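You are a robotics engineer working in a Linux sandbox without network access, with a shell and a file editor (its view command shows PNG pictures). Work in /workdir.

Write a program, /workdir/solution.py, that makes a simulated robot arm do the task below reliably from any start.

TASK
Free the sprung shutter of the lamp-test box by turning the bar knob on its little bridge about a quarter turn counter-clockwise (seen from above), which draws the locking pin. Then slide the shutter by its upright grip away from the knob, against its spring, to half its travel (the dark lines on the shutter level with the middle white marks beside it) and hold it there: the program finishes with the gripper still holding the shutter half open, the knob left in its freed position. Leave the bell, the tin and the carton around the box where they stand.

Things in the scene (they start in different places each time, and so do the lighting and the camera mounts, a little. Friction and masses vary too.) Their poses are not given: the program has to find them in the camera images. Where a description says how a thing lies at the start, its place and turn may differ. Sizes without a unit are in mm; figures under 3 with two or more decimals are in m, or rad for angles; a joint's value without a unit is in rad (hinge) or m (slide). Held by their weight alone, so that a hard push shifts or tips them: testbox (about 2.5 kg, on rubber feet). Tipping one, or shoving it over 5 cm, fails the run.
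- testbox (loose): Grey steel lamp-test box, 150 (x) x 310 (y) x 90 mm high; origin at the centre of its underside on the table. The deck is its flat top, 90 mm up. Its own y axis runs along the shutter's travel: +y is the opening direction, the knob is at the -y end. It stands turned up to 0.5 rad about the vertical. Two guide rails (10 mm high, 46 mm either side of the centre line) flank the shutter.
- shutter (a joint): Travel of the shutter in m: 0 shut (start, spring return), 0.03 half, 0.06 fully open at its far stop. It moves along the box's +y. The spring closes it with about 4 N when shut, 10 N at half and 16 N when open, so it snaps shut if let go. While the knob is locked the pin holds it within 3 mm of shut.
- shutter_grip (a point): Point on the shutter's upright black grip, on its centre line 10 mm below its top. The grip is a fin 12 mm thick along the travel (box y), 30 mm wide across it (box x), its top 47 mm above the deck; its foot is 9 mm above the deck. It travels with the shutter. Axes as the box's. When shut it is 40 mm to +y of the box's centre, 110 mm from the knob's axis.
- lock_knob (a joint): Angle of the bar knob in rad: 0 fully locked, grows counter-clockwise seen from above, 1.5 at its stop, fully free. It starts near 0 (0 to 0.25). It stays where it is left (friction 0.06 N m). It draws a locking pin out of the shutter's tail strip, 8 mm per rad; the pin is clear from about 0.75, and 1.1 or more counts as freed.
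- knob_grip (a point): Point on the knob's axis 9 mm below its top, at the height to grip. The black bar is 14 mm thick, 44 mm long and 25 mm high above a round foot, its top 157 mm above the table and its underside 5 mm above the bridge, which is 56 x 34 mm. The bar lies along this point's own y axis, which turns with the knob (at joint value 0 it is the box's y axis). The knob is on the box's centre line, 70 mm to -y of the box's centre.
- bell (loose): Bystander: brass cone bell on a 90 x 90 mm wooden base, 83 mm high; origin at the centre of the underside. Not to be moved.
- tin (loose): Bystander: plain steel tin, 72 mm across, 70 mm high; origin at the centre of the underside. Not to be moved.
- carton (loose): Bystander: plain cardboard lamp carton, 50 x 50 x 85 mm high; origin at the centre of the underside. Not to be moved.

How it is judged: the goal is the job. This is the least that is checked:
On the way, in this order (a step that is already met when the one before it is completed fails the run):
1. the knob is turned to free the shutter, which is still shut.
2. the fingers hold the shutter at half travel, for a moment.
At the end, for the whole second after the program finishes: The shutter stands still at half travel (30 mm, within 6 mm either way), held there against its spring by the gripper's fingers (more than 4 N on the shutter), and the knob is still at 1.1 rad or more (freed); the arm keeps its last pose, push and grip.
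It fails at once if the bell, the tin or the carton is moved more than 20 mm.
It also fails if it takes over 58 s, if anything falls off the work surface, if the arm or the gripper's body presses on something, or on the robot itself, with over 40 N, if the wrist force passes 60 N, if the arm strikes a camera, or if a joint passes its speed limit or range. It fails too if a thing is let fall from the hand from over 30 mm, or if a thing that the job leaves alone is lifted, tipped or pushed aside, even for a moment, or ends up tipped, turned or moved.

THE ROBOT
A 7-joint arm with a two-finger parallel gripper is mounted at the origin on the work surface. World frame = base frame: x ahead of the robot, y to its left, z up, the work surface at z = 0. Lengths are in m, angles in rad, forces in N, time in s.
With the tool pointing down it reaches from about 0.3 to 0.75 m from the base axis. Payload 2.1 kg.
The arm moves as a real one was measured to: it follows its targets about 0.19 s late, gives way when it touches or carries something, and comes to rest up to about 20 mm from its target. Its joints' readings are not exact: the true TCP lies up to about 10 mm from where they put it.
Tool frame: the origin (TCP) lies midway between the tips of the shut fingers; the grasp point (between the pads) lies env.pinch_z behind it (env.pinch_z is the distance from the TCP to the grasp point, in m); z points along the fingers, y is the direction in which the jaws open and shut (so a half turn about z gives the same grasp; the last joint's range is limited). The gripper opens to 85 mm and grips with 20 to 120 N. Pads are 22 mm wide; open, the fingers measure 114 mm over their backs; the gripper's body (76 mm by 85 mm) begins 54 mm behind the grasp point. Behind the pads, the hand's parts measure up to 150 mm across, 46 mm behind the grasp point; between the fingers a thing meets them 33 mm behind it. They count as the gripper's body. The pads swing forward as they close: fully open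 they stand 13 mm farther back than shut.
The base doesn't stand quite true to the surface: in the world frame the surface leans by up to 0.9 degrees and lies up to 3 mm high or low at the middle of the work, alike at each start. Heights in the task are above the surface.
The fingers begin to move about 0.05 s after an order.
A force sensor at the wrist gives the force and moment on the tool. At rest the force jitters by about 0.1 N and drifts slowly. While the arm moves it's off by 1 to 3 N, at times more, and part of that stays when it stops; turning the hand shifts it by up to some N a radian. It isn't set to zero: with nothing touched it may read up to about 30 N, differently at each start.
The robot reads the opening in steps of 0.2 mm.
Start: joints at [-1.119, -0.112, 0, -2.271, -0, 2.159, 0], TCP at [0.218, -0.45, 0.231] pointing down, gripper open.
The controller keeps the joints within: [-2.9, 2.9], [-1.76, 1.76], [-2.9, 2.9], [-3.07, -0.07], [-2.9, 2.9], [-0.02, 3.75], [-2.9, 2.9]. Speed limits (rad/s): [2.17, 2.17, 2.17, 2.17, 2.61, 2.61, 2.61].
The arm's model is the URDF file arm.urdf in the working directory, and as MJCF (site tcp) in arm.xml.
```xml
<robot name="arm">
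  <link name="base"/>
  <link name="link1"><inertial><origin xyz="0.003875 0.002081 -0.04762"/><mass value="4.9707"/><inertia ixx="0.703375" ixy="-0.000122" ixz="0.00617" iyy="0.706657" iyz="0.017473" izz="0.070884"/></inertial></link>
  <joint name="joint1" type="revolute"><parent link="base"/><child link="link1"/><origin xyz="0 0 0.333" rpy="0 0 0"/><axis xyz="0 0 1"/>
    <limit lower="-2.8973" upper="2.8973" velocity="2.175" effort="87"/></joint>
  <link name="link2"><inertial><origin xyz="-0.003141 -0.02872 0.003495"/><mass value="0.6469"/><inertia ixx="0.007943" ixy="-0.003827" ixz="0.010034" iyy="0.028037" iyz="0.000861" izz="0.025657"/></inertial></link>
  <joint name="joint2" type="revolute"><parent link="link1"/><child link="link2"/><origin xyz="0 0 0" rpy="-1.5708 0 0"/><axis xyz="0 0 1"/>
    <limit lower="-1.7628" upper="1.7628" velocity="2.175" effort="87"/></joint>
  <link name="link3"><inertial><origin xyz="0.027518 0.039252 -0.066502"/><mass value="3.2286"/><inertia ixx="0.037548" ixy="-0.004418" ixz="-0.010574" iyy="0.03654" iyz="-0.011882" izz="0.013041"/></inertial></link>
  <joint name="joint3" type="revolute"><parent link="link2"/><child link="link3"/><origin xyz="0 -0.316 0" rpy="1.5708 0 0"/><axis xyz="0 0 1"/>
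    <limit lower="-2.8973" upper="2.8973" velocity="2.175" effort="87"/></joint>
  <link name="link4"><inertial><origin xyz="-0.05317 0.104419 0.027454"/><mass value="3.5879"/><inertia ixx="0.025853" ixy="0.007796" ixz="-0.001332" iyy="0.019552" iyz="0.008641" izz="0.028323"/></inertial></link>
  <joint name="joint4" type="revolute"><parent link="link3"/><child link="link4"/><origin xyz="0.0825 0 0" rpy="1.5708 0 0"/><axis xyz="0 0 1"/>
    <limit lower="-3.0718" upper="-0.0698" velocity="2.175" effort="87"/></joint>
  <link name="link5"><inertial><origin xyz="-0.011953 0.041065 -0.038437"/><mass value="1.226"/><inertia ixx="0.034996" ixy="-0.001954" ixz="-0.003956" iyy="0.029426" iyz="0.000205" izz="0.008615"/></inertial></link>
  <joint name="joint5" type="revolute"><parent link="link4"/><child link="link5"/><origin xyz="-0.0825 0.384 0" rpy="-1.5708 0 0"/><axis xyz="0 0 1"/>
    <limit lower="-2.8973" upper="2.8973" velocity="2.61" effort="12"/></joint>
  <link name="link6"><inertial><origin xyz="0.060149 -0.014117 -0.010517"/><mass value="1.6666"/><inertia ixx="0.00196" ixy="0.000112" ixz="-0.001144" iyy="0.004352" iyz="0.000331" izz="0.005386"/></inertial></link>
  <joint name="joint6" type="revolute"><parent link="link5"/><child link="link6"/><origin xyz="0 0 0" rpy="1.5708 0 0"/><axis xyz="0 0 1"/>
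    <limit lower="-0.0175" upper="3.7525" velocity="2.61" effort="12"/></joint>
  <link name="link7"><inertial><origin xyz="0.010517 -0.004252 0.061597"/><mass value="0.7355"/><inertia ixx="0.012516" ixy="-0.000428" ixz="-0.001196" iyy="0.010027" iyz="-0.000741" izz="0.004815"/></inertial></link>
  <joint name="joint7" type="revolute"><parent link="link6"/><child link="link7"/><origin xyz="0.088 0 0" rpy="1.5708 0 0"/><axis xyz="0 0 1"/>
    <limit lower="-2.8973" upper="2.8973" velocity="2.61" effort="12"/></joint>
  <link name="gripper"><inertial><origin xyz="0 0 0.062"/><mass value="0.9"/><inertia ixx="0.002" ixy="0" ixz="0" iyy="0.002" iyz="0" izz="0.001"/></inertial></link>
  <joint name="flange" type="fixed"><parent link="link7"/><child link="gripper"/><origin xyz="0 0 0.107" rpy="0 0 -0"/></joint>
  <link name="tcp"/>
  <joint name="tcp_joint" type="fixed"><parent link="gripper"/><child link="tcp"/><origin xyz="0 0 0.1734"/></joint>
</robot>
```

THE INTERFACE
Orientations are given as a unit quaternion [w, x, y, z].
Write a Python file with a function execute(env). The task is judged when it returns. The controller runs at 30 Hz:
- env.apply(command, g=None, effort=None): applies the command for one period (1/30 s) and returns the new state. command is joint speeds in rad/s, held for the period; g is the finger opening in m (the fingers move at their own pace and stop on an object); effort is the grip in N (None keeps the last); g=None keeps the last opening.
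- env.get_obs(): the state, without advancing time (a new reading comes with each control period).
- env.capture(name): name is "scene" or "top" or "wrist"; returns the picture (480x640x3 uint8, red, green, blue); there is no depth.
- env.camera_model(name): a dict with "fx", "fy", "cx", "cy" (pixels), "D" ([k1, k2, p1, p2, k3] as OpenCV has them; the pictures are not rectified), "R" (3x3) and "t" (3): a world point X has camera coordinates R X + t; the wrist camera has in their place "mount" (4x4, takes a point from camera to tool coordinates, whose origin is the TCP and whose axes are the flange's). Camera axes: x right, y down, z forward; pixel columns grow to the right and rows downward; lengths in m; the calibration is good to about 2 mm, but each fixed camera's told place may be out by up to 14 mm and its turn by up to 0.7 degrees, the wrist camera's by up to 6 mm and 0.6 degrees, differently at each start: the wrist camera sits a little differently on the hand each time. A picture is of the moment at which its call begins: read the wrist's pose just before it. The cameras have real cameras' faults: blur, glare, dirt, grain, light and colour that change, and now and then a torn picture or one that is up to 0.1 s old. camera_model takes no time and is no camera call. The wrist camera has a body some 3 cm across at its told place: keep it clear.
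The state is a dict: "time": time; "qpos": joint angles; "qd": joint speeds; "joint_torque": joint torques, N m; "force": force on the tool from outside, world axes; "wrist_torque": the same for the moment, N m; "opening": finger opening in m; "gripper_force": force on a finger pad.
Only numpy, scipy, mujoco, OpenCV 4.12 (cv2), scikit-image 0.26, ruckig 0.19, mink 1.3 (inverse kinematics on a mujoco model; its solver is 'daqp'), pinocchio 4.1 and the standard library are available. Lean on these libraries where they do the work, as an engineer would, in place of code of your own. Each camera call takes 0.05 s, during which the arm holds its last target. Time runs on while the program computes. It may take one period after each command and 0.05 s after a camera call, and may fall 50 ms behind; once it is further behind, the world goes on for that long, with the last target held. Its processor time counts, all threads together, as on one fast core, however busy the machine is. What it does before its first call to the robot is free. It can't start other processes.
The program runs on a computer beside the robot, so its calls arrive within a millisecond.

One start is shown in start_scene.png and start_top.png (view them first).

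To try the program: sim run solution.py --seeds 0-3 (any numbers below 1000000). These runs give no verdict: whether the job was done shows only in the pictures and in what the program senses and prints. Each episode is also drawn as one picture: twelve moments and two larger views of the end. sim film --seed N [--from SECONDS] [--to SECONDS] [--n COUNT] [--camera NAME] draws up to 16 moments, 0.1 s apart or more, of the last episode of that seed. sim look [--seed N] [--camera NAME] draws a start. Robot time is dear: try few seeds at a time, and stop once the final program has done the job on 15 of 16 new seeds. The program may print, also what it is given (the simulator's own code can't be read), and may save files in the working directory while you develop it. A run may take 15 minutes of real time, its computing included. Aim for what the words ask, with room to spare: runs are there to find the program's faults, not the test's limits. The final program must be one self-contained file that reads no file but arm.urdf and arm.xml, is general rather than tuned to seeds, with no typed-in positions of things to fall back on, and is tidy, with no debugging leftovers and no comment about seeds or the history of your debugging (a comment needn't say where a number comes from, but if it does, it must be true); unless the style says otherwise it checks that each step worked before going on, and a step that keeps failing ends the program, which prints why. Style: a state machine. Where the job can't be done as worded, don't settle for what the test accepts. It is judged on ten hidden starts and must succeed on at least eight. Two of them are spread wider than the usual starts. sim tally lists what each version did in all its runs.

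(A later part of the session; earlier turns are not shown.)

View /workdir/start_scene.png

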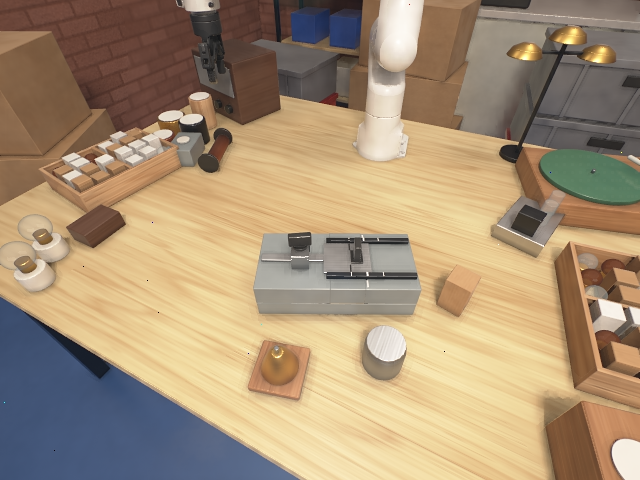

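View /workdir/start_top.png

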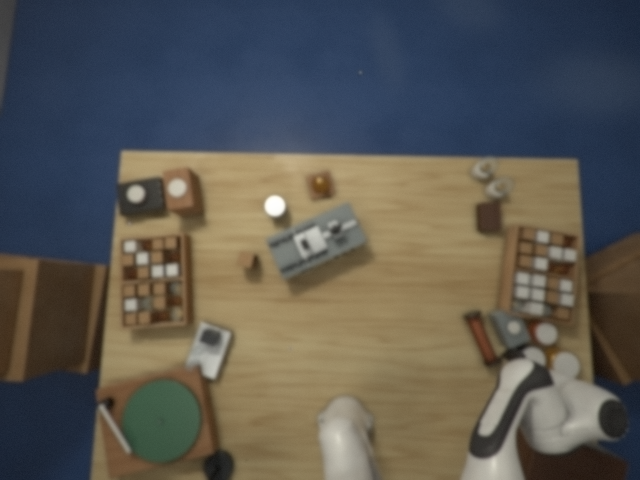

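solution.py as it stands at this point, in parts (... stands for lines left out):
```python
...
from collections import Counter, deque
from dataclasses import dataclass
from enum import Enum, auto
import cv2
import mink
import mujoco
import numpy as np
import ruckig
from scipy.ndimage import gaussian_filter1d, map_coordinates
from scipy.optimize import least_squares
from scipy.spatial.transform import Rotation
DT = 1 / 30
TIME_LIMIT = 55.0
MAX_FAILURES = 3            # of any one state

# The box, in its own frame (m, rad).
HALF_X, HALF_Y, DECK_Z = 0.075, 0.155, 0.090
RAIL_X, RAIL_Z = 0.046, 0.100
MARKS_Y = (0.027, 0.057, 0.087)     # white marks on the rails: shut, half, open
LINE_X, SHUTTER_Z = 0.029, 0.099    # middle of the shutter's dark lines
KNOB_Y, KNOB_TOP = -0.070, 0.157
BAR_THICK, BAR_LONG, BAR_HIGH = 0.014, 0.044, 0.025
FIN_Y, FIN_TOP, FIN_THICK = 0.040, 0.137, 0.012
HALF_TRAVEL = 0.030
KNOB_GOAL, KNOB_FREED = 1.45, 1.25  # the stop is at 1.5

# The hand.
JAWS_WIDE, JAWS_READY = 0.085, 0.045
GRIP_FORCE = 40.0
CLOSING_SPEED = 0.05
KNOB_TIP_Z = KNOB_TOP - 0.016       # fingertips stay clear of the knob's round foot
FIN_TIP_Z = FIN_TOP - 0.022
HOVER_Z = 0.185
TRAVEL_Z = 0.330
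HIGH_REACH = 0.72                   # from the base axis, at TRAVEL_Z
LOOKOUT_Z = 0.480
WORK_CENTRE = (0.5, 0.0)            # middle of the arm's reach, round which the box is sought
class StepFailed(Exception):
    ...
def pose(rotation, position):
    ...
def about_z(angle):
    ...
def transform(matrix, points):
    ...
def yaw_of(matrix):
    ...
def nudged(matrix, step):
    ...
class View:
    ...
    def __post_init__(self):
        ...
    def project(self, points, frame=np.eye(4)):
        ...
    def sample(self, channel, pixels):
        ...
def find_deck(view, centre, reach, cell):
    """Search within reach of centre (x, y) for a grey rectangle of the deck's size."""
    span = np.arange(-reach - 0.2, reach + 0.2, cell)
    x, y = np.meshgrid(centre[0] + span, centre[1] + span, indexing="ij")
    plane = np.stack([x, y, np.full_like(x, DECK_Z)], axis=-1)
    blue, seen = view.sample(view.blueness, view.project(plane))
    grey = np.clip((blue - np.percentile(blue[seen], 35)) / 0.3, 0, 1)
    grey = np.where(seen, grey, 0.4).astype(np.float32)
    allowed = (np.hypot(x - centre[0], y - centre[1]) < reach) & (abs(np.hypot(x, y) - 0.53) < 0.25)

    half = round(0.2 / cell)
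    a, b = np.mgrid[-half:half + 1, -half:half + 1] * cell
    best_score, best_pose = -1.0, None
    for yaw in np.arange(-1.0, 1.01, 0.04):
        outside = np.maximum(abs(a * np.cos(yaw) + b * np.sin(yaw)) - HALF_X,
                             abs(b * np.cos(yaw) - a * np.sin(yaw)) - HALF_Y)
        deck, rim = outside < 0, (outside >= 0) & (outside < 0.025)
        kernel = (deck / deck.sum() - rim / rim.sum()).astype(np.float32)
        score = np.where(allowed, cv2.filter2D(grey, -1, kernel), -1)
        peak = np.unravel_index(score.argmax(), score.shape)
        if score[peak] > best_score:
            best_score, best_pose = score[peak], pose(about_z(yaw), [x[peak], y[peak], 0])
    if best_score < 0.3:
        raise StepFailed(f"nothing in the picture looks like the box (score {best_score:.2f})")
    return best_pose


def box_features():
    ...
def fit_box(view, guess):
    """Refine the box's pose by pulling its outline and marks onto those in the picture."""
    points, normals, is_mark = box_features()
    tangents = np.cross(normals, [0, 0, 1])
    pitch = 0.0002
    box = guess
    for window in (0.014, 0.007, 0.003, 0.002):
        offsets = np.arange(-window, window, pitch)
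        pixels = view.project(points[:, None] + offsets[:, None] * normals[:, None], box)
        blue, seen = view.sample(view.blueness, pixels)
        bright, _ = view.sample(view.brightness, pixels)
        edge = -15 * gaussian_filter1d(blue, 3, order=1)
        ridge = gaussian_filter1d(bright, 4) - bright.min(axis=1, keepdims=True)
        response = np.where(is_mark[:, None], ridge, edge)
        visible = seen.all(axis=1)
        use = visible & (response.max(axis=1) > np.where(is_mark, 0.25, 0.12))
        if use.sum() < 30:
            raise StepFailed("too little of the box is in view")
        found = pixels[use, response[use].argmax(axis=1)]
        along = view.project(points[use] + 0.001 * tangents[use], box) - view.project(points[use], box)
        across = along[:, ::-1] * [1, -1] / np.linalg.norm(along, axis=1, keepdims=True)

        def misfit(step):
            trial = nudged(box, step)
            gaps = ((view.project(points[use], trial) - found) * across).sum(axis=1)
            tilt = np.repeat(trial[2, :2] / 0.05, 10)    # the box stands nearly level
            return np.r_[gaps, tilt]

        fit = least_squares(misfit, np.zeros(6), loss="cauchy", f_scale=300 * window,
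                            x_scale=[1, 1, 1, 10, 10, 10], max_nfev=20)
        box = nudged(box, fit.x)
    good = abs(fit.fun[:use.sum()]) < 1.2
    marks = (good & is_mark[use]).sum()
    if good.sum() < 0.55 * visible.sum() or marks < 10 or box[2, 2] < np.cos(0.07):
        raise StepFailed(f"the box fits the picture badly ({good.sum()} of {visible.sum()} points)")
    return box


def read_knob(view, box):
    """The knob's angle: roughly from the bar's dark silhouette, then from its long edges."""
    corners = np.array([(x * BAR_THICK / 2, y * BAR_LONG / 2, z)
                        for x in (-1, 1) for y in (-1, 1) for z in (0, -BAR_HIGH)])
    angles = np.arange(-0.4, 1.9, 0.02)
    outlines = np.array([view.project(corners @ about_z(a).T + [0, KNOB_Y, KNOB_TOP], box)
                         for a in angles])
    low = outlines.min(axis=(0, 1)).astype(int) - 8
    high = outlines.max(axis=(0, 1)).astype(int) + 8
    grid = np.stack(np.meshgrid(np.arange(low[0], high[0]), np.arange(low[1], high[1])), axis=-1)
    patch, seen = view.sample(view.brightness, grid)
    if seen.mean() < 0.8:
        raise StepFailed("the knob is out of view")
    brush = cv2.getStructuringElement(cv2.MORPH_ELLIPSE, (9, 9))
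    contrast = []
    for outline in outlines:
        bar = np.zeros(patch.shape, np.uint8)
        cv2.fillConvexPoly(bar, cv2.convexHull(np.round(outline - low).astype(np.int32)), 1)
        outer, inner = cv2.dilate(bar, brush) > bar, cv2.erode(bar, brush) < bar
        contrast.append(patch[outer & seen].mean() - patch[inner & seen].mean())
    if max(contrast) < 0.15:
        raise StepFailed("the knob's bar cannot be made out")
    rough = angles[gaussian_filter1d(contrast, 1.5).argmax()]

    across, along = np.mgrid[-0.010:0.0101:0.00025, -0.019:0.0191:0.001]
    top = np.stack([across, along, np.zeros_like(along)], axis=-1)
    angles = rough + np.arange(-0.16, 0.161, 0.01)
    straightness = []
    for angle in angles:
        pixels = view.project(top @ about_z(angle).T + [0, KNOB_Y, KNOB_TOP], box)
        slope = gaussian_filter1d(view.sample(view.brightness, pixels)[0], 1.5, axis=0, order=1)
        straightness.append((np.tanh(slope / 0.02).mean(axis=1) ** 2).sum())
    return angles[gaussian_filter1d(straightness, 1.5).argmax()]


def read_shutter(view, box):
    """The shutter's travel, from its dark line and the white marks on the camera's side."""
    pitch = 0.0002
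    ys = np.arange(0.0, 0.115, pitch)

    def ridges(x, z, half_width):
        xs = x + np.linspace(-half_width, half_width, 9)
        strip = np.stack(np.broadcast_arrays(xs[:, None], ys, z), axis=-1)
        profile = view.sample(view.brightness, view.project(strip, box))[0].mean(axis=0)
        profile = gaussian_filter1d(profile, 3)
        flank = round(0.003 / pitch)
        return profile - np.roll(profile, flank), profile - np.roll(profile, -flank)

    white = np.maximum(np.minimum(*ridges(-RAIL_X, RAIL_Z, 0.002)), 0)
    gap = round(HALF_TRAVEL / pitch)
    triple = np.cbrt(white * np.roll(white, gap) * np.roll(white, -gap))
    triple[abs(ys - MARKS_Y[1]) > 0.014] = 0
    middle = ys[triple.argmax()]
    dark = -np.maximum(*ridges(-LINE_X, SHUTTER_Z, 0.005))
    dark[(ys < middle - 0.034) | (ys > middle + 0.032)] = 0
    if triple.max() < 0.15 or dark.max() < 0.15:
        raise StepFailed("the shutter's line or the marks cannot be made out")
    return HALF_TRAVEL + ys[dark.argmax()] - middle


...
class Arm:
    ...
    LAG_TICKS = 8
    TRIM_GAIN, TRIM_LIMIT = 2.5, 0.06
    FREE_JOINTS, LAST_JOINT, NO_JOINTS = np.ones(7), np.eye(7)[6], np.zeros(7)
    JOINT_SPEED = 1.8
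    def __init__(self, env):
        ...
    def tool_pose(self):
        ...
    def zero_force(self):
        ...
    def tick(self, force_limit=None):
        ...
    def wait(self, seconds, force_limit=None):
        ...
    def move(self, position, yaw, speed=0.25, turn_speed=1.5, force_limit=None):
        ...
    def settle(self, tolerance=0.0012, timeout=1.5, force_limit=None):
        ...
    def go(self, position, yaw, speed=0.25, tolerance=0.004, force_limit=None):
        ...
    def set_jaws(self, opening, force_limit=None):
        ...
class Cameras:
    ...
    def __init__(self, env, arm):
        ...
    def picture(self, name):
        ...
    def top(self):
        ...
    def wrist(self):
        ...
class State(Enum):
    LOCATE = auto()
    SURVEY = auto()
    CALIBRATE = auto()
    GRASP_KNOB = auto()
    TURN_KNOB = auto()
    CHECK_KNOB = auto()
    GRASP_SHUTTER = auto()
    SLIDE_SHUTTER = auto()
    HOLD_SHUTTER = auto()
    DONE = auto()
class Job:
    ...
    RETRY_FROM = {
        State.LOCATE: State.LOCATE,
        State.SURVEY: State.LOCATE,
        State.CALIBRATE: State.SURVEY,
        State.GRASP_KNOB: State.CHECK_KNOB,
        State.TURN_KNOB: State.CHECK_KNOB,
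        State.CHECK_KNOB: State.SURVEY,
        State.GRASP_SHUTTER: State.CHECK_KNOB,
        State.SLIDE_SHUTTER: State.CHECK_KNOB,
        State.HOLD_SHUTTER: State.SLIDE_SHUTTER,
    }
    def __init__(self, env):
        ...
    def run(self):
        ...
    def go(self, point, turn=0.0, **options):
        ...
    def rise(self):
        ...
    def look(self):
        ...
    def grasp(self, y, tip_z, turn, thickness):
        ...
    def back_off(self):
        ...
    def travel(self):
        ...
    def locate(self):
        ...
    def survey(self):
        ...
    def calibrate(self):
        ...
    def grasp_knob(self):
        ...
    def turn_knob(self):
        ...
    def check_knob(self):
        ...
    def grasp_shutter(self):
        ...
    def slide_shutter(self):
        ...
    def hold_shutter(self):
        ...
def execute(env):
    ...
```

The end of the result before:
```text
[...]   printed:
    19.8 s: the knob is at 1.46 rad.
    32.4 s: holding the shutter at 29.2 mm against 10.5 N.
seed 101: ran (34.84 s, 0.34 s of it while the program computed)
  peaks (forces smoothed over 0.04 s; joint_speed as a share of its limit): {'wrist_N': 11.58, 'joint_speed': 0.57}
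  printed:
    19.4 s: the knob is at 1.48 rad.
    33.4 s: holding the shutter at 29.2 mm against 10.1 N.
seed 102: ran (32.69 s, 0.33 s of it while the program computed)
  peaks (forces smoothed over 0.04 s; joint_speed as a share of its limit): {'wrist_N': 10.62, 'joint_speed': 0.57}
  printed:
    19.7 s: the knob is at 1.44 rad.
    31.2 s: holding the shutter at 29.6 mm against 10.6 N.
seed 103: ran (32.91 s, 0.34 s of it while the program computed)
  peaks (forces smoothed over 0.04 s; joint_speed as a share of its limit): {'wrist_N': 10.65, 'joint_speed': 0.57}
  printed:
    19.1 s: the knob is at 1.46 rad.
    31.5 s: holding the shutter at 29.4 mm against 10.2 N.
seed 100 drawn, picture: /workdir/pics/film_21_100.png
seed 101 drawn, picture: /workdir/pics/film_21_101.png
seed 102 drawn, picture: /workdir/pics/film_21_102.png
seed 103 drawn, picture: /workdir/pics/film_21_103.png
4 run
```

```bash
cd /workdir; sim run solution.py --seeds 104-109 | grep -v "drawn\|printed"
```

```text
seed 104: ran (32.87 s, 0.34 s of it while the program computed)
  peaks (forces smoothed over 0.04 s; joint_speed as a share of its limit): {'wrist_N': 10.84, 'joint_speed': 0.57}
    19.8 s: the knob is at 1.44 rad.
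    31.4 s: holding the shutter at 29.6 mm against 10.5 N.
seed 105: ran (34.73 s, 0.33 s of it while the program computed)
  peaks (forces smoothed over 0.04 s; joint_speed as a share of its limit): {'wrist_N': 10.56, 'joint_speed': 0.59}
    20.6 s: the knob is at 1.47 rad.
    33.3 s: holding the shutter at 29.2 mm against 10.7 N.
seed 106: ran (35.23 s, 0.33 s of it while the program computed)
  peaks (forces smoothed over 0.04 s; joint_speed as a share of its limit): {'wrist_N': 10.52, 'joint_speed': 0.57}
    21.2 s: the knob is at 1.47 rad.
    33.8 s: holding the shutter at 29.2 mm against 10.7 N.
seed 107: ran (34.57 s, 0.33 s of it while the program computed)
  peaks (forces smoothed over 0.04 s; joint_speed as a share of its limit): {'wrist_N': 10.7, 'joint_speed': 0.57}
    20.1 s: the knob is at 1.48 rad.
    33.1 s: holding the shutter at 29.4 mm against 10.7 N.
seed 108: ran (34.59 s, 0.33 s of it while the program computed)
  peaks (forces smoothed over 0.04 s; joint_speed as a share of its limit): {'wrist_N': 10.46, 'joint_speed': 0.57}
    20.5 s: the knob is at 1.46 rad.
    33.1 s: holding the shutter at 29.2 mm against 10.4 N.
seed 109: ran (32.52 s, 0.32 s of it while the program computed)
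  peaks (forces smoothed over 0.04 s; joint_speed as a share of its limit): {'wrist_N': 10.91, 'joint_speed': 0.57}
    19.5 s: the knob is at 1.47 rad.
    31.1 s: holding the shutter at 29.6 mm against 10.5 N.
6 run
```

```bash
cd /workdir; sim run solution.py --seeds 110-115 | grep -v "drawn\|printed"; python3 - <<'E'
import cv2,glob,numpy as np
I=[cv2.imread(glob.glob('pics/film_*_%d.png'%s)[0]) for s in range(100,116)]
W=[cv2.resize(i[675:,:600],(400,300),interpolation=cv2.INTER_AREA) for i in I]
cv2.imwrite('o0.png',np.vstack([np.hstack(W[k:k+4]) for k in range(0,16,4)]))
P=[cv2.resize(np.hstack([i[50:215,50:240],i[500:665,950:1140]]),None,fx=1.25,fy=1.25) for i in I]
cv2.imwrite('o1.png',np.vstack([np.hstack(P[k:k+4]) for k in range(0,16,4)]))
E
sim tally
```

View /workdir/o0.png

View /workdir/o1.png

```text
seed 110: ran (33.57 s, 0.34 s of it while the program computed)
  peaks (forces smoothed over 0.04 s; joint_speed as a share of its limit): {'wrist_N': 10.73, 'joint_speed': 0.57}
    19.1 s: the knob is at 1.47 rad.
    32.1 s: holding the shutter at 29.4 mm against 10.2 N.
seed 111: ran (24.31 s, 0.41 s of it while the program computed)
  peaks (forces smoothed over 0.04 s; joint_speed as a share of its limit): {'wrist_N': 2.05, 'joint_speed': 0.57}
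    8.3 s: CALIBRATE failed: the knob's bar cannot be made out.
    15.6 s: CALIBRATE failed: the knob's bar cannot be made out.
    22.9 s: CALIBRATE failed: the knob's bar cannot be made out.
    Stopped: CALIBRATE keeps failing.
seed 112: ran (33.17 s, 0.3 s of it while the program computed)
  peaks (forces smoothed over 0.04 s; joint_speed as a share of its limit): {'wrist_N': 11.2, 'joint_speed': 0.57}
    20.6 s: the knob is at 1.46 rad.
    31.7 s: holding the shutter at 29.6 mm against 10.6 N.
seed 113: ran (34.15 s, 0.32 s of it while the program computed)
  peaks (forces smoothed over 0.04 s; joint_speed as a share of its limit): {'wrist_N': 10.7, 'joint_speed': 0.57}
    20.2 s: the knob is at 1.46 rad.
    32.7 s: holding the shutter at 29.4 mm against 10.5 N.
seed 114: ran (34.16 s, 0.33 s of it while the program computed)
  peaks (forces smoothed over 0.04 s; joint_speed as a share of its limit): {'wrist_N': 10.56, 'joint_speed': 0.57}
    19.9 s: the knob is at 1.47 rad.
    32.7 s: holding the shutter at 29.4 mm against 10.8 N.
seed 115: ran (25.58 s, 0.42 s of it while the program computed)
  peaks (forces smoothed over 0.04 s; joint_speed as a share of its limit): {'wrist_N': 2.24, 'joint_speed': 0.57}
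    8.3 s: CALIBRATE failed: the knob's bar cannot be made out.
    16.2 s: CALIBRATE failed: the knob's bar cannot be made out.
    24.1 s: CALIBRATE failed: the knob's bar cannot be made out.
    Stopped: CALIBRATE keeps failing.
6 run
version 1, probe0.py: 3 runs, on seeds 1-3; peak wrist force 0 N, highest fall 0 mm, largest shift of a thing to be left alone 0 mm
version 2, probe1.py: 2 runs, on seeds 1-2; peak wrist force 2 N, highest fall 0 mm, largest shift of a thing to be left alone 0 mm
version 3, dbg.py: 2 runs, on seeds 1-2; peak wrist force 12 N, highest fall 0 mm, largest shift of a thing to be left alone 0 mm
version 4, dbg.py: 4 runs, on seeds 3-6; peak wrist force 12 N, highest fall 0 mm, largest shift of a thing to be left alone 0 mm
version 5, fault.py: 1 runs, on seeds 7; peak wrist force 11 N, highest fall 0 mm, largest shift of a thing to be left alone 0 mm
version 6, dbg.py: 2 runs, on seeds 3,5; peak wrist force 10 N, highest fall 0 mm, largest shift of a thing to be left alone 0 mm
version 7, dbg.py: 3 runs, on seeds 8,39,47; peak wrist force 11 N, highest fall 0 mm, largest shift of a thing to be left alone 0 mm
version 8, solution.py as it stands: 16 runs, on seeds 100-115; peak wrist force 12 N, highest fall 0 mm, largest shift of a thing to be left alone 0 mm
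```

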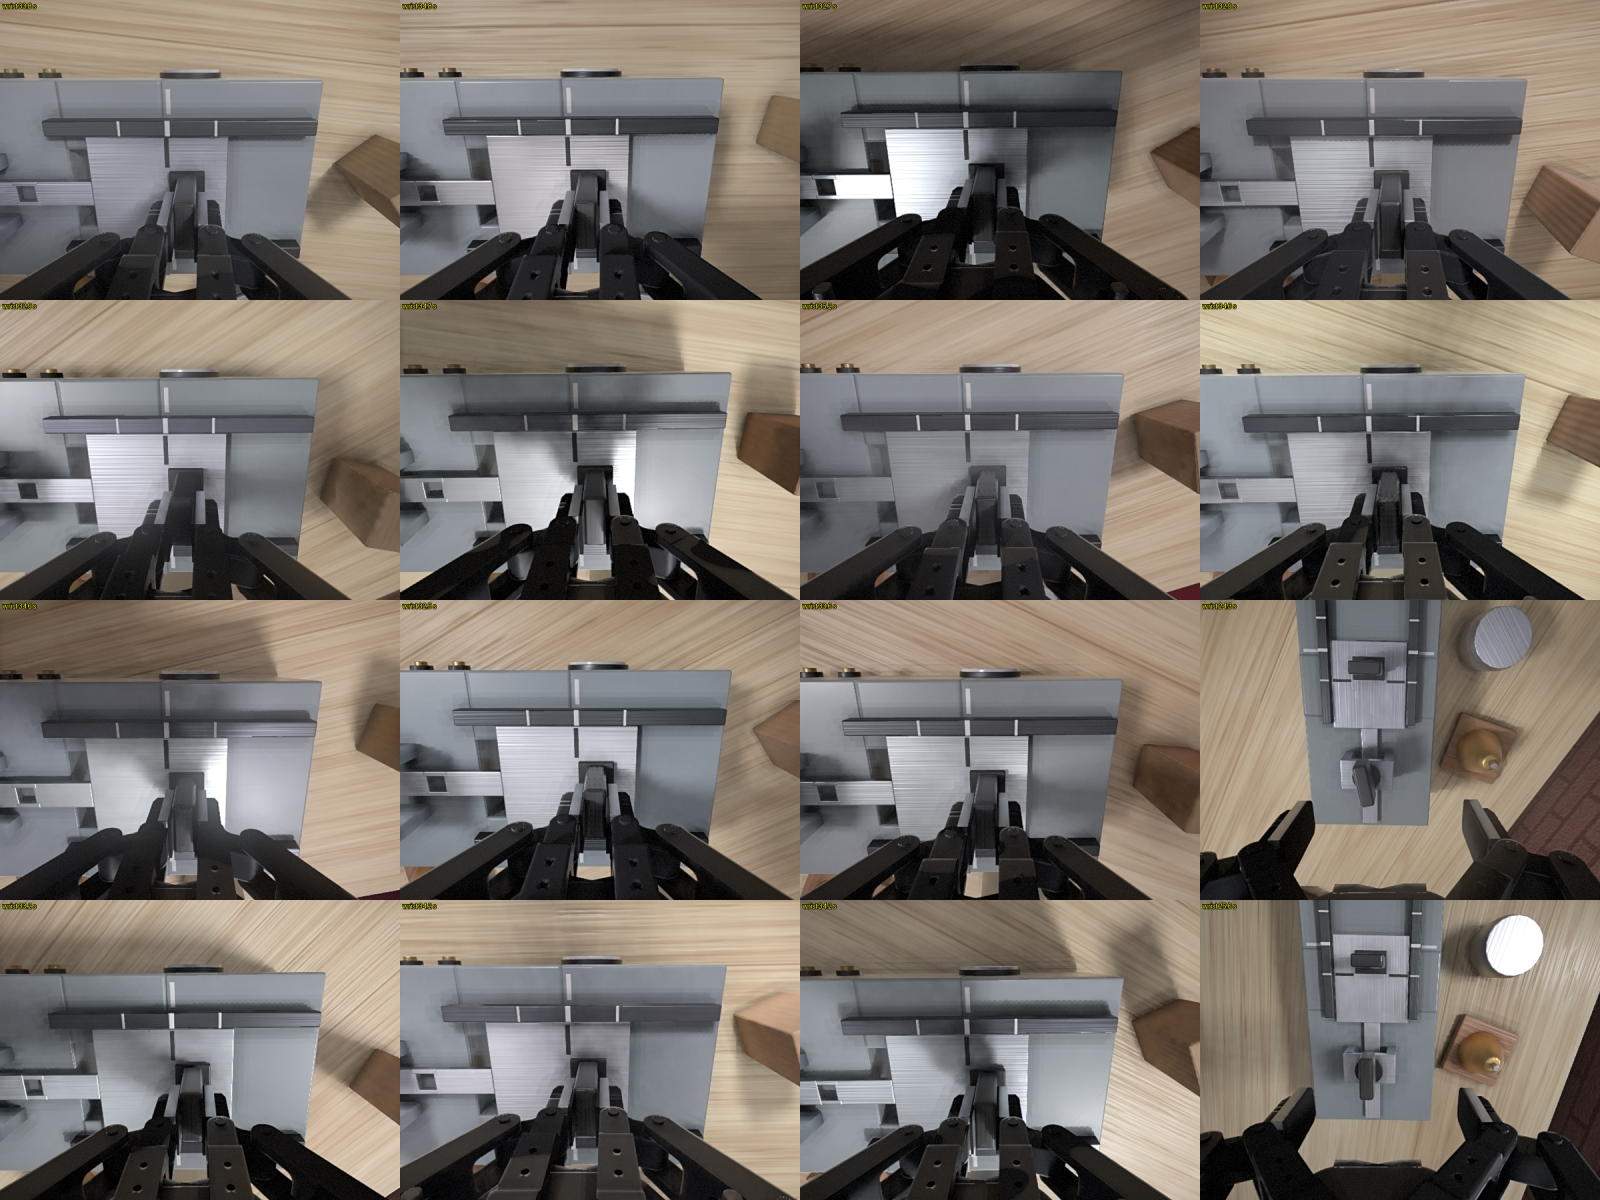

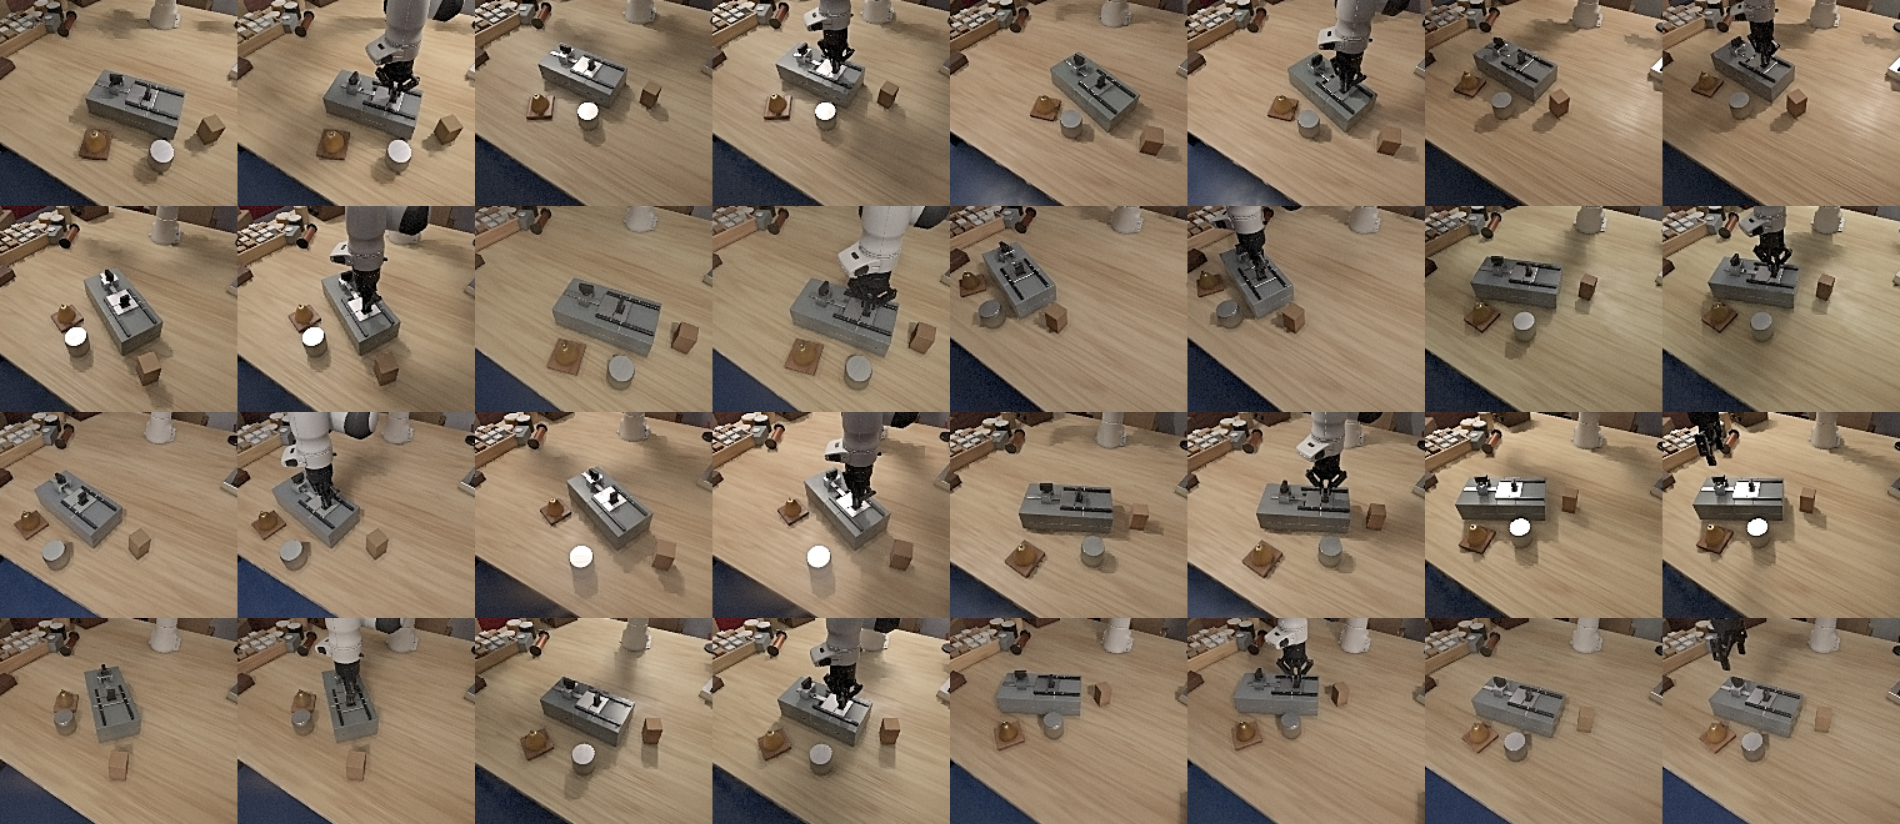

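```bash
cd /workdir; sed 's/max(contrast) < 0.15/max(contrast) < -9/' solution.py | cat - dbg_tail.py > dbg.py; sim run dbg.py --seeds 111,115 | grep "seed\|knob\|hold"
cat > kn2.py <<'E'
import pickle,glob,sys,re
src=open('solution.py').read()
src=src.replace("    if max(contrast) < 0.15:","    G['c']=(angles,np.array(contrast))\n    if 0:").replace("    return angles[gaussian_filter1d(straightness","    G['s']=max(straightness)\n    return angles[gaussian_filter1d(straightness")
G={}; exec(src)
tiles=[]
for f in sorted(glob.glob('data/run*')):
    for n,v,a,k,r in pickle.load(open(f,'rb'))['V']:
        if n!='read_knob': continue
        v=View(*v); b=a[0]; ang=read_knob(v,b); A,c=G['c']
        print(f,'%.2f rough %.2f contrast %.3f  other %.3f straight %.1f'%(ang,A[c.argmax()],c.max(),c[abs(A-ang)>.4].max(),G['s']))
        X,Y=np.meshgrid(np.arange(-.04,.04,.00025),np.arange(-.11,-.03,.00025),indexing='ij')
        uv=v.project(np.stack([X,Y,0*X+.157],-1),b).astype('f4'); r=cv2.remap(v.image,uv[...,0],uv[...,1],cv2.INTER_CUBIC)
        r=(255*(r/255.)**.6).astype('u1'); q=np.array([[-9,-24,0],[9,-24,0],[9,24,0],[-9,24,0]])@about_z(ang).T*4+160
        cv2.polylines(r,[q[:,1::-1].astype('i4')],True,(255,0,0)); tiles.append(r)
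cv2.imwrite('o.png',np.vstack([np.hstack(tiles[0::2]),np.hstack(tiles[1::2])])[...,::-1])
E
python3 kn2.py
```

View /workdir/o.png

```text
seed 111: ran (34.76 s, 0.29 s of it while the program computed)
        read_knob 0.4
    grasp_knob t=15.1 err [0.8 0.8 1.1] F [0.6 0.2 0.6] max 3.4 open 13.3 
    turn_knob t=18.8 err [ 3.4 -0.8 -2.3] F [-0.   0.1 -0. ] max 3.0 open 44.9 
        read_knob 1.46
    20.5 s: the knob is at 1.46 rad.
    check_knob t=20.5 err [-2.7  0.3  0.5] F [-0.4 -0.1  0. ] max 1.8 open 85.0 
    33.3 s: holding the shutter at 29.4 mm against 10.3 N.
    hold_shutter t=33.3 err [ 14.5 -19.6   1.6] F [ -0.7 -10.3   1.9] max 10.6 open 11.2 
seed 115: ran (34.38 s, 0.32 s of it while the program computed)
        read_knob 0.01
    grasp_knob t=14.8 err [ 0.4 -0.4  0.7] F [-0.8  0.7  1.1] max 2.3 open 13.1 
    turn_knob t=19.0 err [ 1.7 -0.5 -0.6] F [ 0.3 -0.6  1.2] max 3.0 open 44.9 
        read_knob 1.46
    20.4 s: the knob is at 1.46 rad.
    check_knob t=20.4 err [ 0.2 -0.1 -0.7] F [ 0.1 -0.6  0.1] max 1.6 open 85.0 
    32.9 s: holding the shutter at 29.2 mm against 10.0 N.
    hold_shutter t=32.9 err [  6.6 -27.3   1.1] F [ -3.5 -10.    3. ] max 11.0 open 11.4 
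seed 111 drawn, picture: /workdir/pics/film_35_111.png
seed 115 drawn, picture: /workdir/pics/film_35_115.png
data/run_462_94.pkl 0.16 rough 0.14 contrast 0.268  other 0.152 straight 30.1
data/run_462_94.pkl 1.46 rough 1.42 contrast 0.372  other 0.119 straight 30.5
data/run_516_100.pkl 0.25 rough 0.12 contrast 0.228  other 0.102 straight 18.2
data/run_516_100.pkl 1.46 rough 1.44 contrast 0.337  other 0.176 straight 22.9
data/run_564_202.pkl 0.22 rough 0.12 contrast 0.264  other 0.093 straight 29.2
data/run_564_202.pkl 1.46 rough 1.48 contrast 0.280  other 0.121 straight 27.1
data/run_600_-38.pkl 0.01 rough 0.12 contrast 0.137  other 0.112 straight 19.6
data/run_600_-38.pkl 1.46 rough 1.44 contrast 0.381  other 0.130 straight 32.7
data/run_624_-104.pkl 0.40 rough 0.56 contrast 0.121  other 0.052 straight 12.2
data/run_624_-104.pkl 1.46 rough 1.44 contrast 0.358  other 0.137 straight 32.5
```

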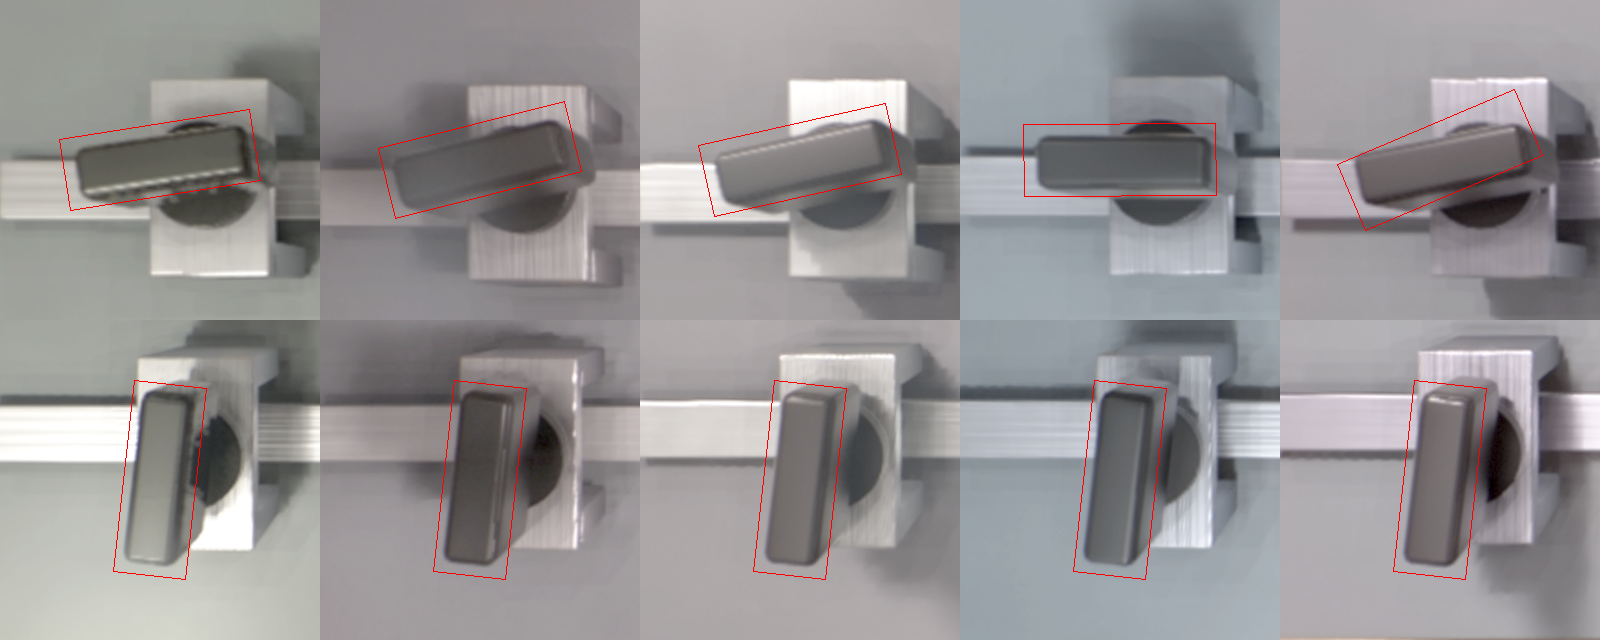

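```bash
cd /workdir; cat > kn3.py <<'E'
import pickle,glob
from solution import *
S=[]
for f in sorted(glob.glob('data/run*')):
    S+=[(View(*v),a[0]) for n,v,a,k,r in pickle.load(open(f,'rb'))['V'] if n=='read_knob']
for f in sorted(glob.glob('data/p1*')):
    d=pickle.load(open(f,'rb')); c=d['cam']
    for i,(img,o,(p,R)) in enumerate(d['V'][:4]):
        cl=np.zeros((480,640),'u1'); cl[4:305,4:-4]=cl[305:430,205:385]=1
        v=View(img,c,np.linalg.inv(pose(R,p)@c['mount']),cl)
        if i==0: b=find_deck(v,d['box'][:2],.08,.004)
        b=fit_box(v,b); S.append((v,b))
across, along = np.mgrid[-0.010:0.0101:0.00025, -0.019:0.0191:0.001]
top = np.stack([across, along, np.zeros_like(along)], axis=-1); A=np.arange(-.3,1.8,.01)
for v,b in S:
    sc=[]
    for a in A:
        sl=gaussian_filter1d(v.sample(v.brightness,v.project(top@about_z(a).T+[0,KNOB_Y,KNOB_TOP],b))[0],1.5,axis=0,order=1)
        e=np.tanh(sl/.02).mean(1)**2; x=across[:,0]
        sc.append((e.mean(),np.sqrt(e[x<-.003].mean()*e[x>.003].mean())))
    sc=gaussian_filter1d(np.array(sc),1.5,axis=0)
    print('  |  '.join('%.2f  %.3f other %.3f ratio %.1f'%(A[s.argmax()],s.max(),(o:=s[abs(A-A[s.argmax()])>.35].max()),s.max()/o) for s in sc.T))
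E
python3 kn3.py
```

```text
0.16  0.353 other 0.076 ratio 4.6  |  0.16  0.447 other 0.078 ratio 5.8
1.46  0.365 other 0.082 ratio 4.5  |  1.46  0.460 other 0.080 ratio 5.7
0.25  0.219 other 0.049 ratio 4.5  |  0.25  0.298 other 0.050 ratio 6.0
1.46  0.268 other 0.175 ratio 1.5  |  1.46  0.348 other 0.141 ratio 2.5
0.22  0.350 other 0.116 ratio 3.0  |  0.22  0.418 other 0.090 ratio 4.6
1.46  0.325 other 0.063 ratio 5.2  |  1.46  0.434 other 0.069 ratio 6.3
0.01  0.233 other 0.092 ratio 2.5  |  0.01  0.308 other 0.101 ratio 3.0
1.46  0.385 other 0.055 ratio 7.0  |  1.46  0.481 other 0.063 ratio 7.6
0.20  0.347 other 0.117 ratio 3.0  |  0.20  0.386 other 0.098 ratio 3.9
1.46  0.388 other 0.084 ratio 4.6  |  1.46  0.504 other 0.086 ratio 5.8
0.15  0.204 other 0.051 ratio 4.0  |  0.15  0.274 other 0.056 ratio 4.9
0.15  0.262 other 0.040 ratio 6.6  |  0.15  0.359 other 0.049 ratio 7.3
0.16  0.331 other 0.054 ratio 6.1  |  0.16  0.420 other 0.035 ratio 12.1
0.15  0.359 other 0.050 ratio 7.2  |  0.15  0.458 other 0.035 ratio 13.0
0.07  0.311 other 0.048 ratio 6.5  |  0.07  0.420 other 0.050 ratio 8.4
0.07  0.334 other 0.035 ratio 9.4  |  0.07  0.467 other 0.044 ratio 10.6
0.08  0.353 other 0.062 ratio 5.7  |  0.08  0.480 other 0.060 ratio 7.9
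0.08  0.385 other 0.048 ratio 7.9  |  0.08  0.523 other 0.032 ratio 16.2
```

```bash
cd /workdir; python3 - <<'E'
s=open('solution.py').read()
a=s.index("def read_knob"); b=s.index("def read_shutter")
s=s[:a]+'''def read_knob(view, box):
    """The knob's angle: the one at which straight edges run along both sides of its bar."""
    across, along = np.meshgrid(np.linspace(-0.010, 0.010, 81), np.linspace(-0.019, 0.019, 39),
                                indexing="ij")
    top = np.stack([across, along, np.zeros_like(along)], axis=-1)
    left, right = across[:, 0] < -0.003, across[:, 0] > 0.003
    angles = np.arange(-0.3, 1.8, 0.01)
    scores = []
    for angle in angles:
        pixels = view.project(top @ about_z(angle).T + [0, KNOB_Y, KNOB_TOP], box)
        slope = gaussian_filter1d(view.sample(view.brightness, pixels)[0], 1.5, axis=0, order=1)
        straightness = np.tanh(slope / 0.02).mean(axis=1) ** 2
        scores.append(np.sqrt(straightness[left].mean() * straightness[right].mean()))
    scores = gaussian_filter1d(scores, 1.5)
    best = angles[scores.argmax()]
    if scores.max() < 1.3 * scores[abs(angles - best) > 0.35].max():
        raise StepFailed("the knob's bar cannot be made out")
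    return best


'''+s[b:]
s=s.replace("BAR_THICK, BAR_LONG, BAR_HIGH = 0.014, 0.044, 0.025\n","").replace("KNOB_Y, KNOB_TOP = -0.070, 0.157","KNOB_Y, KNOB_TOP, BAR_THICK = -0.070, 0.157, 0.014")
open('solution.py','w').write(s)
E
cat > mg.py <<'E'
import pickle,glob,time
src=open('solution.py').read()
src=src.replace("    if best_score < 0.3:","    print('deck %.2f'%best_score,end='; ')\n    if 0:").replace("    if good.sum() < 0.55","    print('fit %.2f m%d'%(good.sum()/visible.sum(),marks),end='; ')\n    if good.sum() < 0.55").replace("    if triple.max() < 0.15","    print('sh %.2f %.2f'%(triple.max(),dark.max()),end='; ')\n    if triple.max() < 0.15")
exec(src)
for f in sorted(glob.glob('data/run*')):
    for n,v,a,k,r in pickle.load(open(f,'rb'))['V']:
        t=time.process_time(); r=globals()[n](View(*v),*a,**k)
        if n=='read_knob': print('knob %.2f (%.2fs)'%(r,time.process_time()-t),end='; ')
    print('\n')
E
python3 mg.py
```

```text
deck 0.69; deck 0.90; fit 0.99 m30; fit 0.96 m30; fit 1.00 m30; knob 0.16 (0.10s); fit 1.00 m15; fit 0.97 m30; knob 1.46 (0.10s); sh 0.73 1.06; sh 0.71 1.06; sh 0.63 1.08; sh 0.64 1.09; sh 0.62 1.10; sh 0.62 1.10; 

deck 0.75; deck 0.91; fit 0.98 m30; fit 0.93 m25; fit 1.00 m30; knob 0.25 (0.10s); fit 1.00 m15; fit 0.99 m30; knob 1.46 (0.10s); sh 0.79 0.88; sh 0.89 0.90; sh 0.91 0.90; sh 0.93 0.91; sh 0.91 0.90; sh 0.91 0.89; 

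deck 0.73; deck 0.89; fit 0.97 m30; fit 0.92 m30; fit 1.00 m30; knob 0.22 (0.10s); fit 1.00 m15; fit 0.95 m30; knob 1.46 (0.10s); sh 0.85 1.13; sh 0.78 1.00; sh 0.79 1.11; sh 0.78 1.11; sh 0.79 1.13; sh 0.78 1.12; 

deck 0.46; deck 0.88; fit 0.97 m30; fit 0.94 m30; fit 1.00 m30; knob 0.01 (0.10s); fit 0.99 m10; fit 0.93 m30; knob 1.46 (0.09s); sh 0.62 1.10; sh 0.68 1.15; sh 0.61 1.14; sh 0.53 1.15; sh 0.53 1.15; sh 0.53 1.14; 

deck 0.73; deck 0.89; fit 0.97 m30; fit 0.95 m30; fit 1.00 m30; knob 0.20 (0.10s); fit 0.94 m19; fit 0.96 m30; knob 1.46 (0.10s); sh 0.76 1.04; sh 0.61 1.03; sh 0.43 1.01; sh 0.36 0.96; sh 0.36 0.95; sh 0.35 0.94;
```

```bash
cd /workdir; python3 - <<'E'
s=open('solution.py').read()
a='''    marks = (good & is_mark[use]).sum()
    if good.sum() < 0.55 * visible.sum() or marks < 10 or box[2, 2] < np.cos(0.07):
'''
assert a in s
s=s.replace(a,'''    marks_fit = (good & is_mark[use]).sum() > 0.4 * (visible & is_mark).sum()
    if good.sum() < 0.55 * visible.sum() or not marks_fit or box[2, 2] < np.cos(0.07):
''')
open('solution.py','w').write(s)
E
grep -n "BAR_" solution.py; sim run solution.py --seeds 200-207 | grep -v "drawn\|printed"
```

```text
29:KNOB_Y, KNOB_TOP, BAR_THICK = -0.070, 0.157, 0.014
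524:        self.grasp(KNOB_Y, KNOB_TIP_Z, turn, BAR_THICK)
seed 200: ran (33.5 s, 0.4 s of it while the program computed)
  peaks (forces smoothed over 0.04 s; joint_speed as a share of its limit): {'wrist_N': 10.76, 'joint_speed': 0.57}
    19.8 s: the knob is at 1.47 rad.
    32.0 s: holding the shutter at 29.6 mm against 10.4 N.
seed 201: ran (33.59 s, 0.42 s of it while the program computed)
  peaks (forces smoothed over 0.04 s; joint_speed as a share of its limit): {'wrist_N': 10.47, 'joint_speed': 0.57}
    19.7 s: the knob is at 1.46 rad.
    32.1 s: holding the shutter at 29.4 mm against 10.4 N.
seed 202: ran (35.08 s, 0.45 s of it while the program computed)
  peaks (forces smoothed over 0.04 s; joint_speed as a share of its limit): {'wrist_N': 10.62, 'joint_speed': 0.57}
    20.4 s: the knob is at 1.47 rad.
    33.6 s: holding the shutter at 29.2 mm against 10.7 N.
seed 203: ran (33.7 s, 0.43 s of it while the program computed)
  peaks (forces smoothed over 0.04 s; joint_speed as a share of its limit): {'wrist_N': 10.61, 'joint_speed': 0.57}
    19.9 s: the knob is at 1.46 rad.
    32.2 s: holding the shutter at 29.6 mm against 9.9 N.
seed 204: ran (34.28 s, 0.42 s of it while the program computed)
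  peaks (forces smoothed over 0.04 s; joint_speed as a share of its limit): {'wrist_N': 10.64, 'joint_speed': 0.57}
    19.7 s: the knob is at 1.48 rad.
    32.8 s: holding the shutter at 29.4 mm against 10.6 N.
seed 205: ran (33.93 s, 0.43 s of it while the program computed)
  peaks (forces smoothed over 0.04 s; joint_speed as a share of its limit): {'wrist_N': 10.78, 'joint_speed': 0.57}
    19.9 s: the knob is at 1.46 rad.
    32.5 s: holding the shutter at 29.2 mm against 10.5 N.
seed 206: ran (36.51 s, 0.39 s of it while the program computed)
  peaks (forces smoothed over 0.04 s; joint_speed as a share of its limit): {'wrist_N': 11.98, 'joint_speed': 0.57}
    20.1 s: the knob is at 1.47 rad.
    35.1 s: holding the shutter at 29.4 mm against 10.4 N.
seed 207: ran (33.79 s, 0.42 s of it while the program computed)
  peaks (forces smoothed over 0.04 s; joint_speed as a share of its limit): {'wrist_N': 10.38, 'joint_speed': 0.57}
    19.3 s: the knob is at 1.46 rad.
    32.3 s: holding the shutter at 29.4 mm against 10.4 N.
8 run
```

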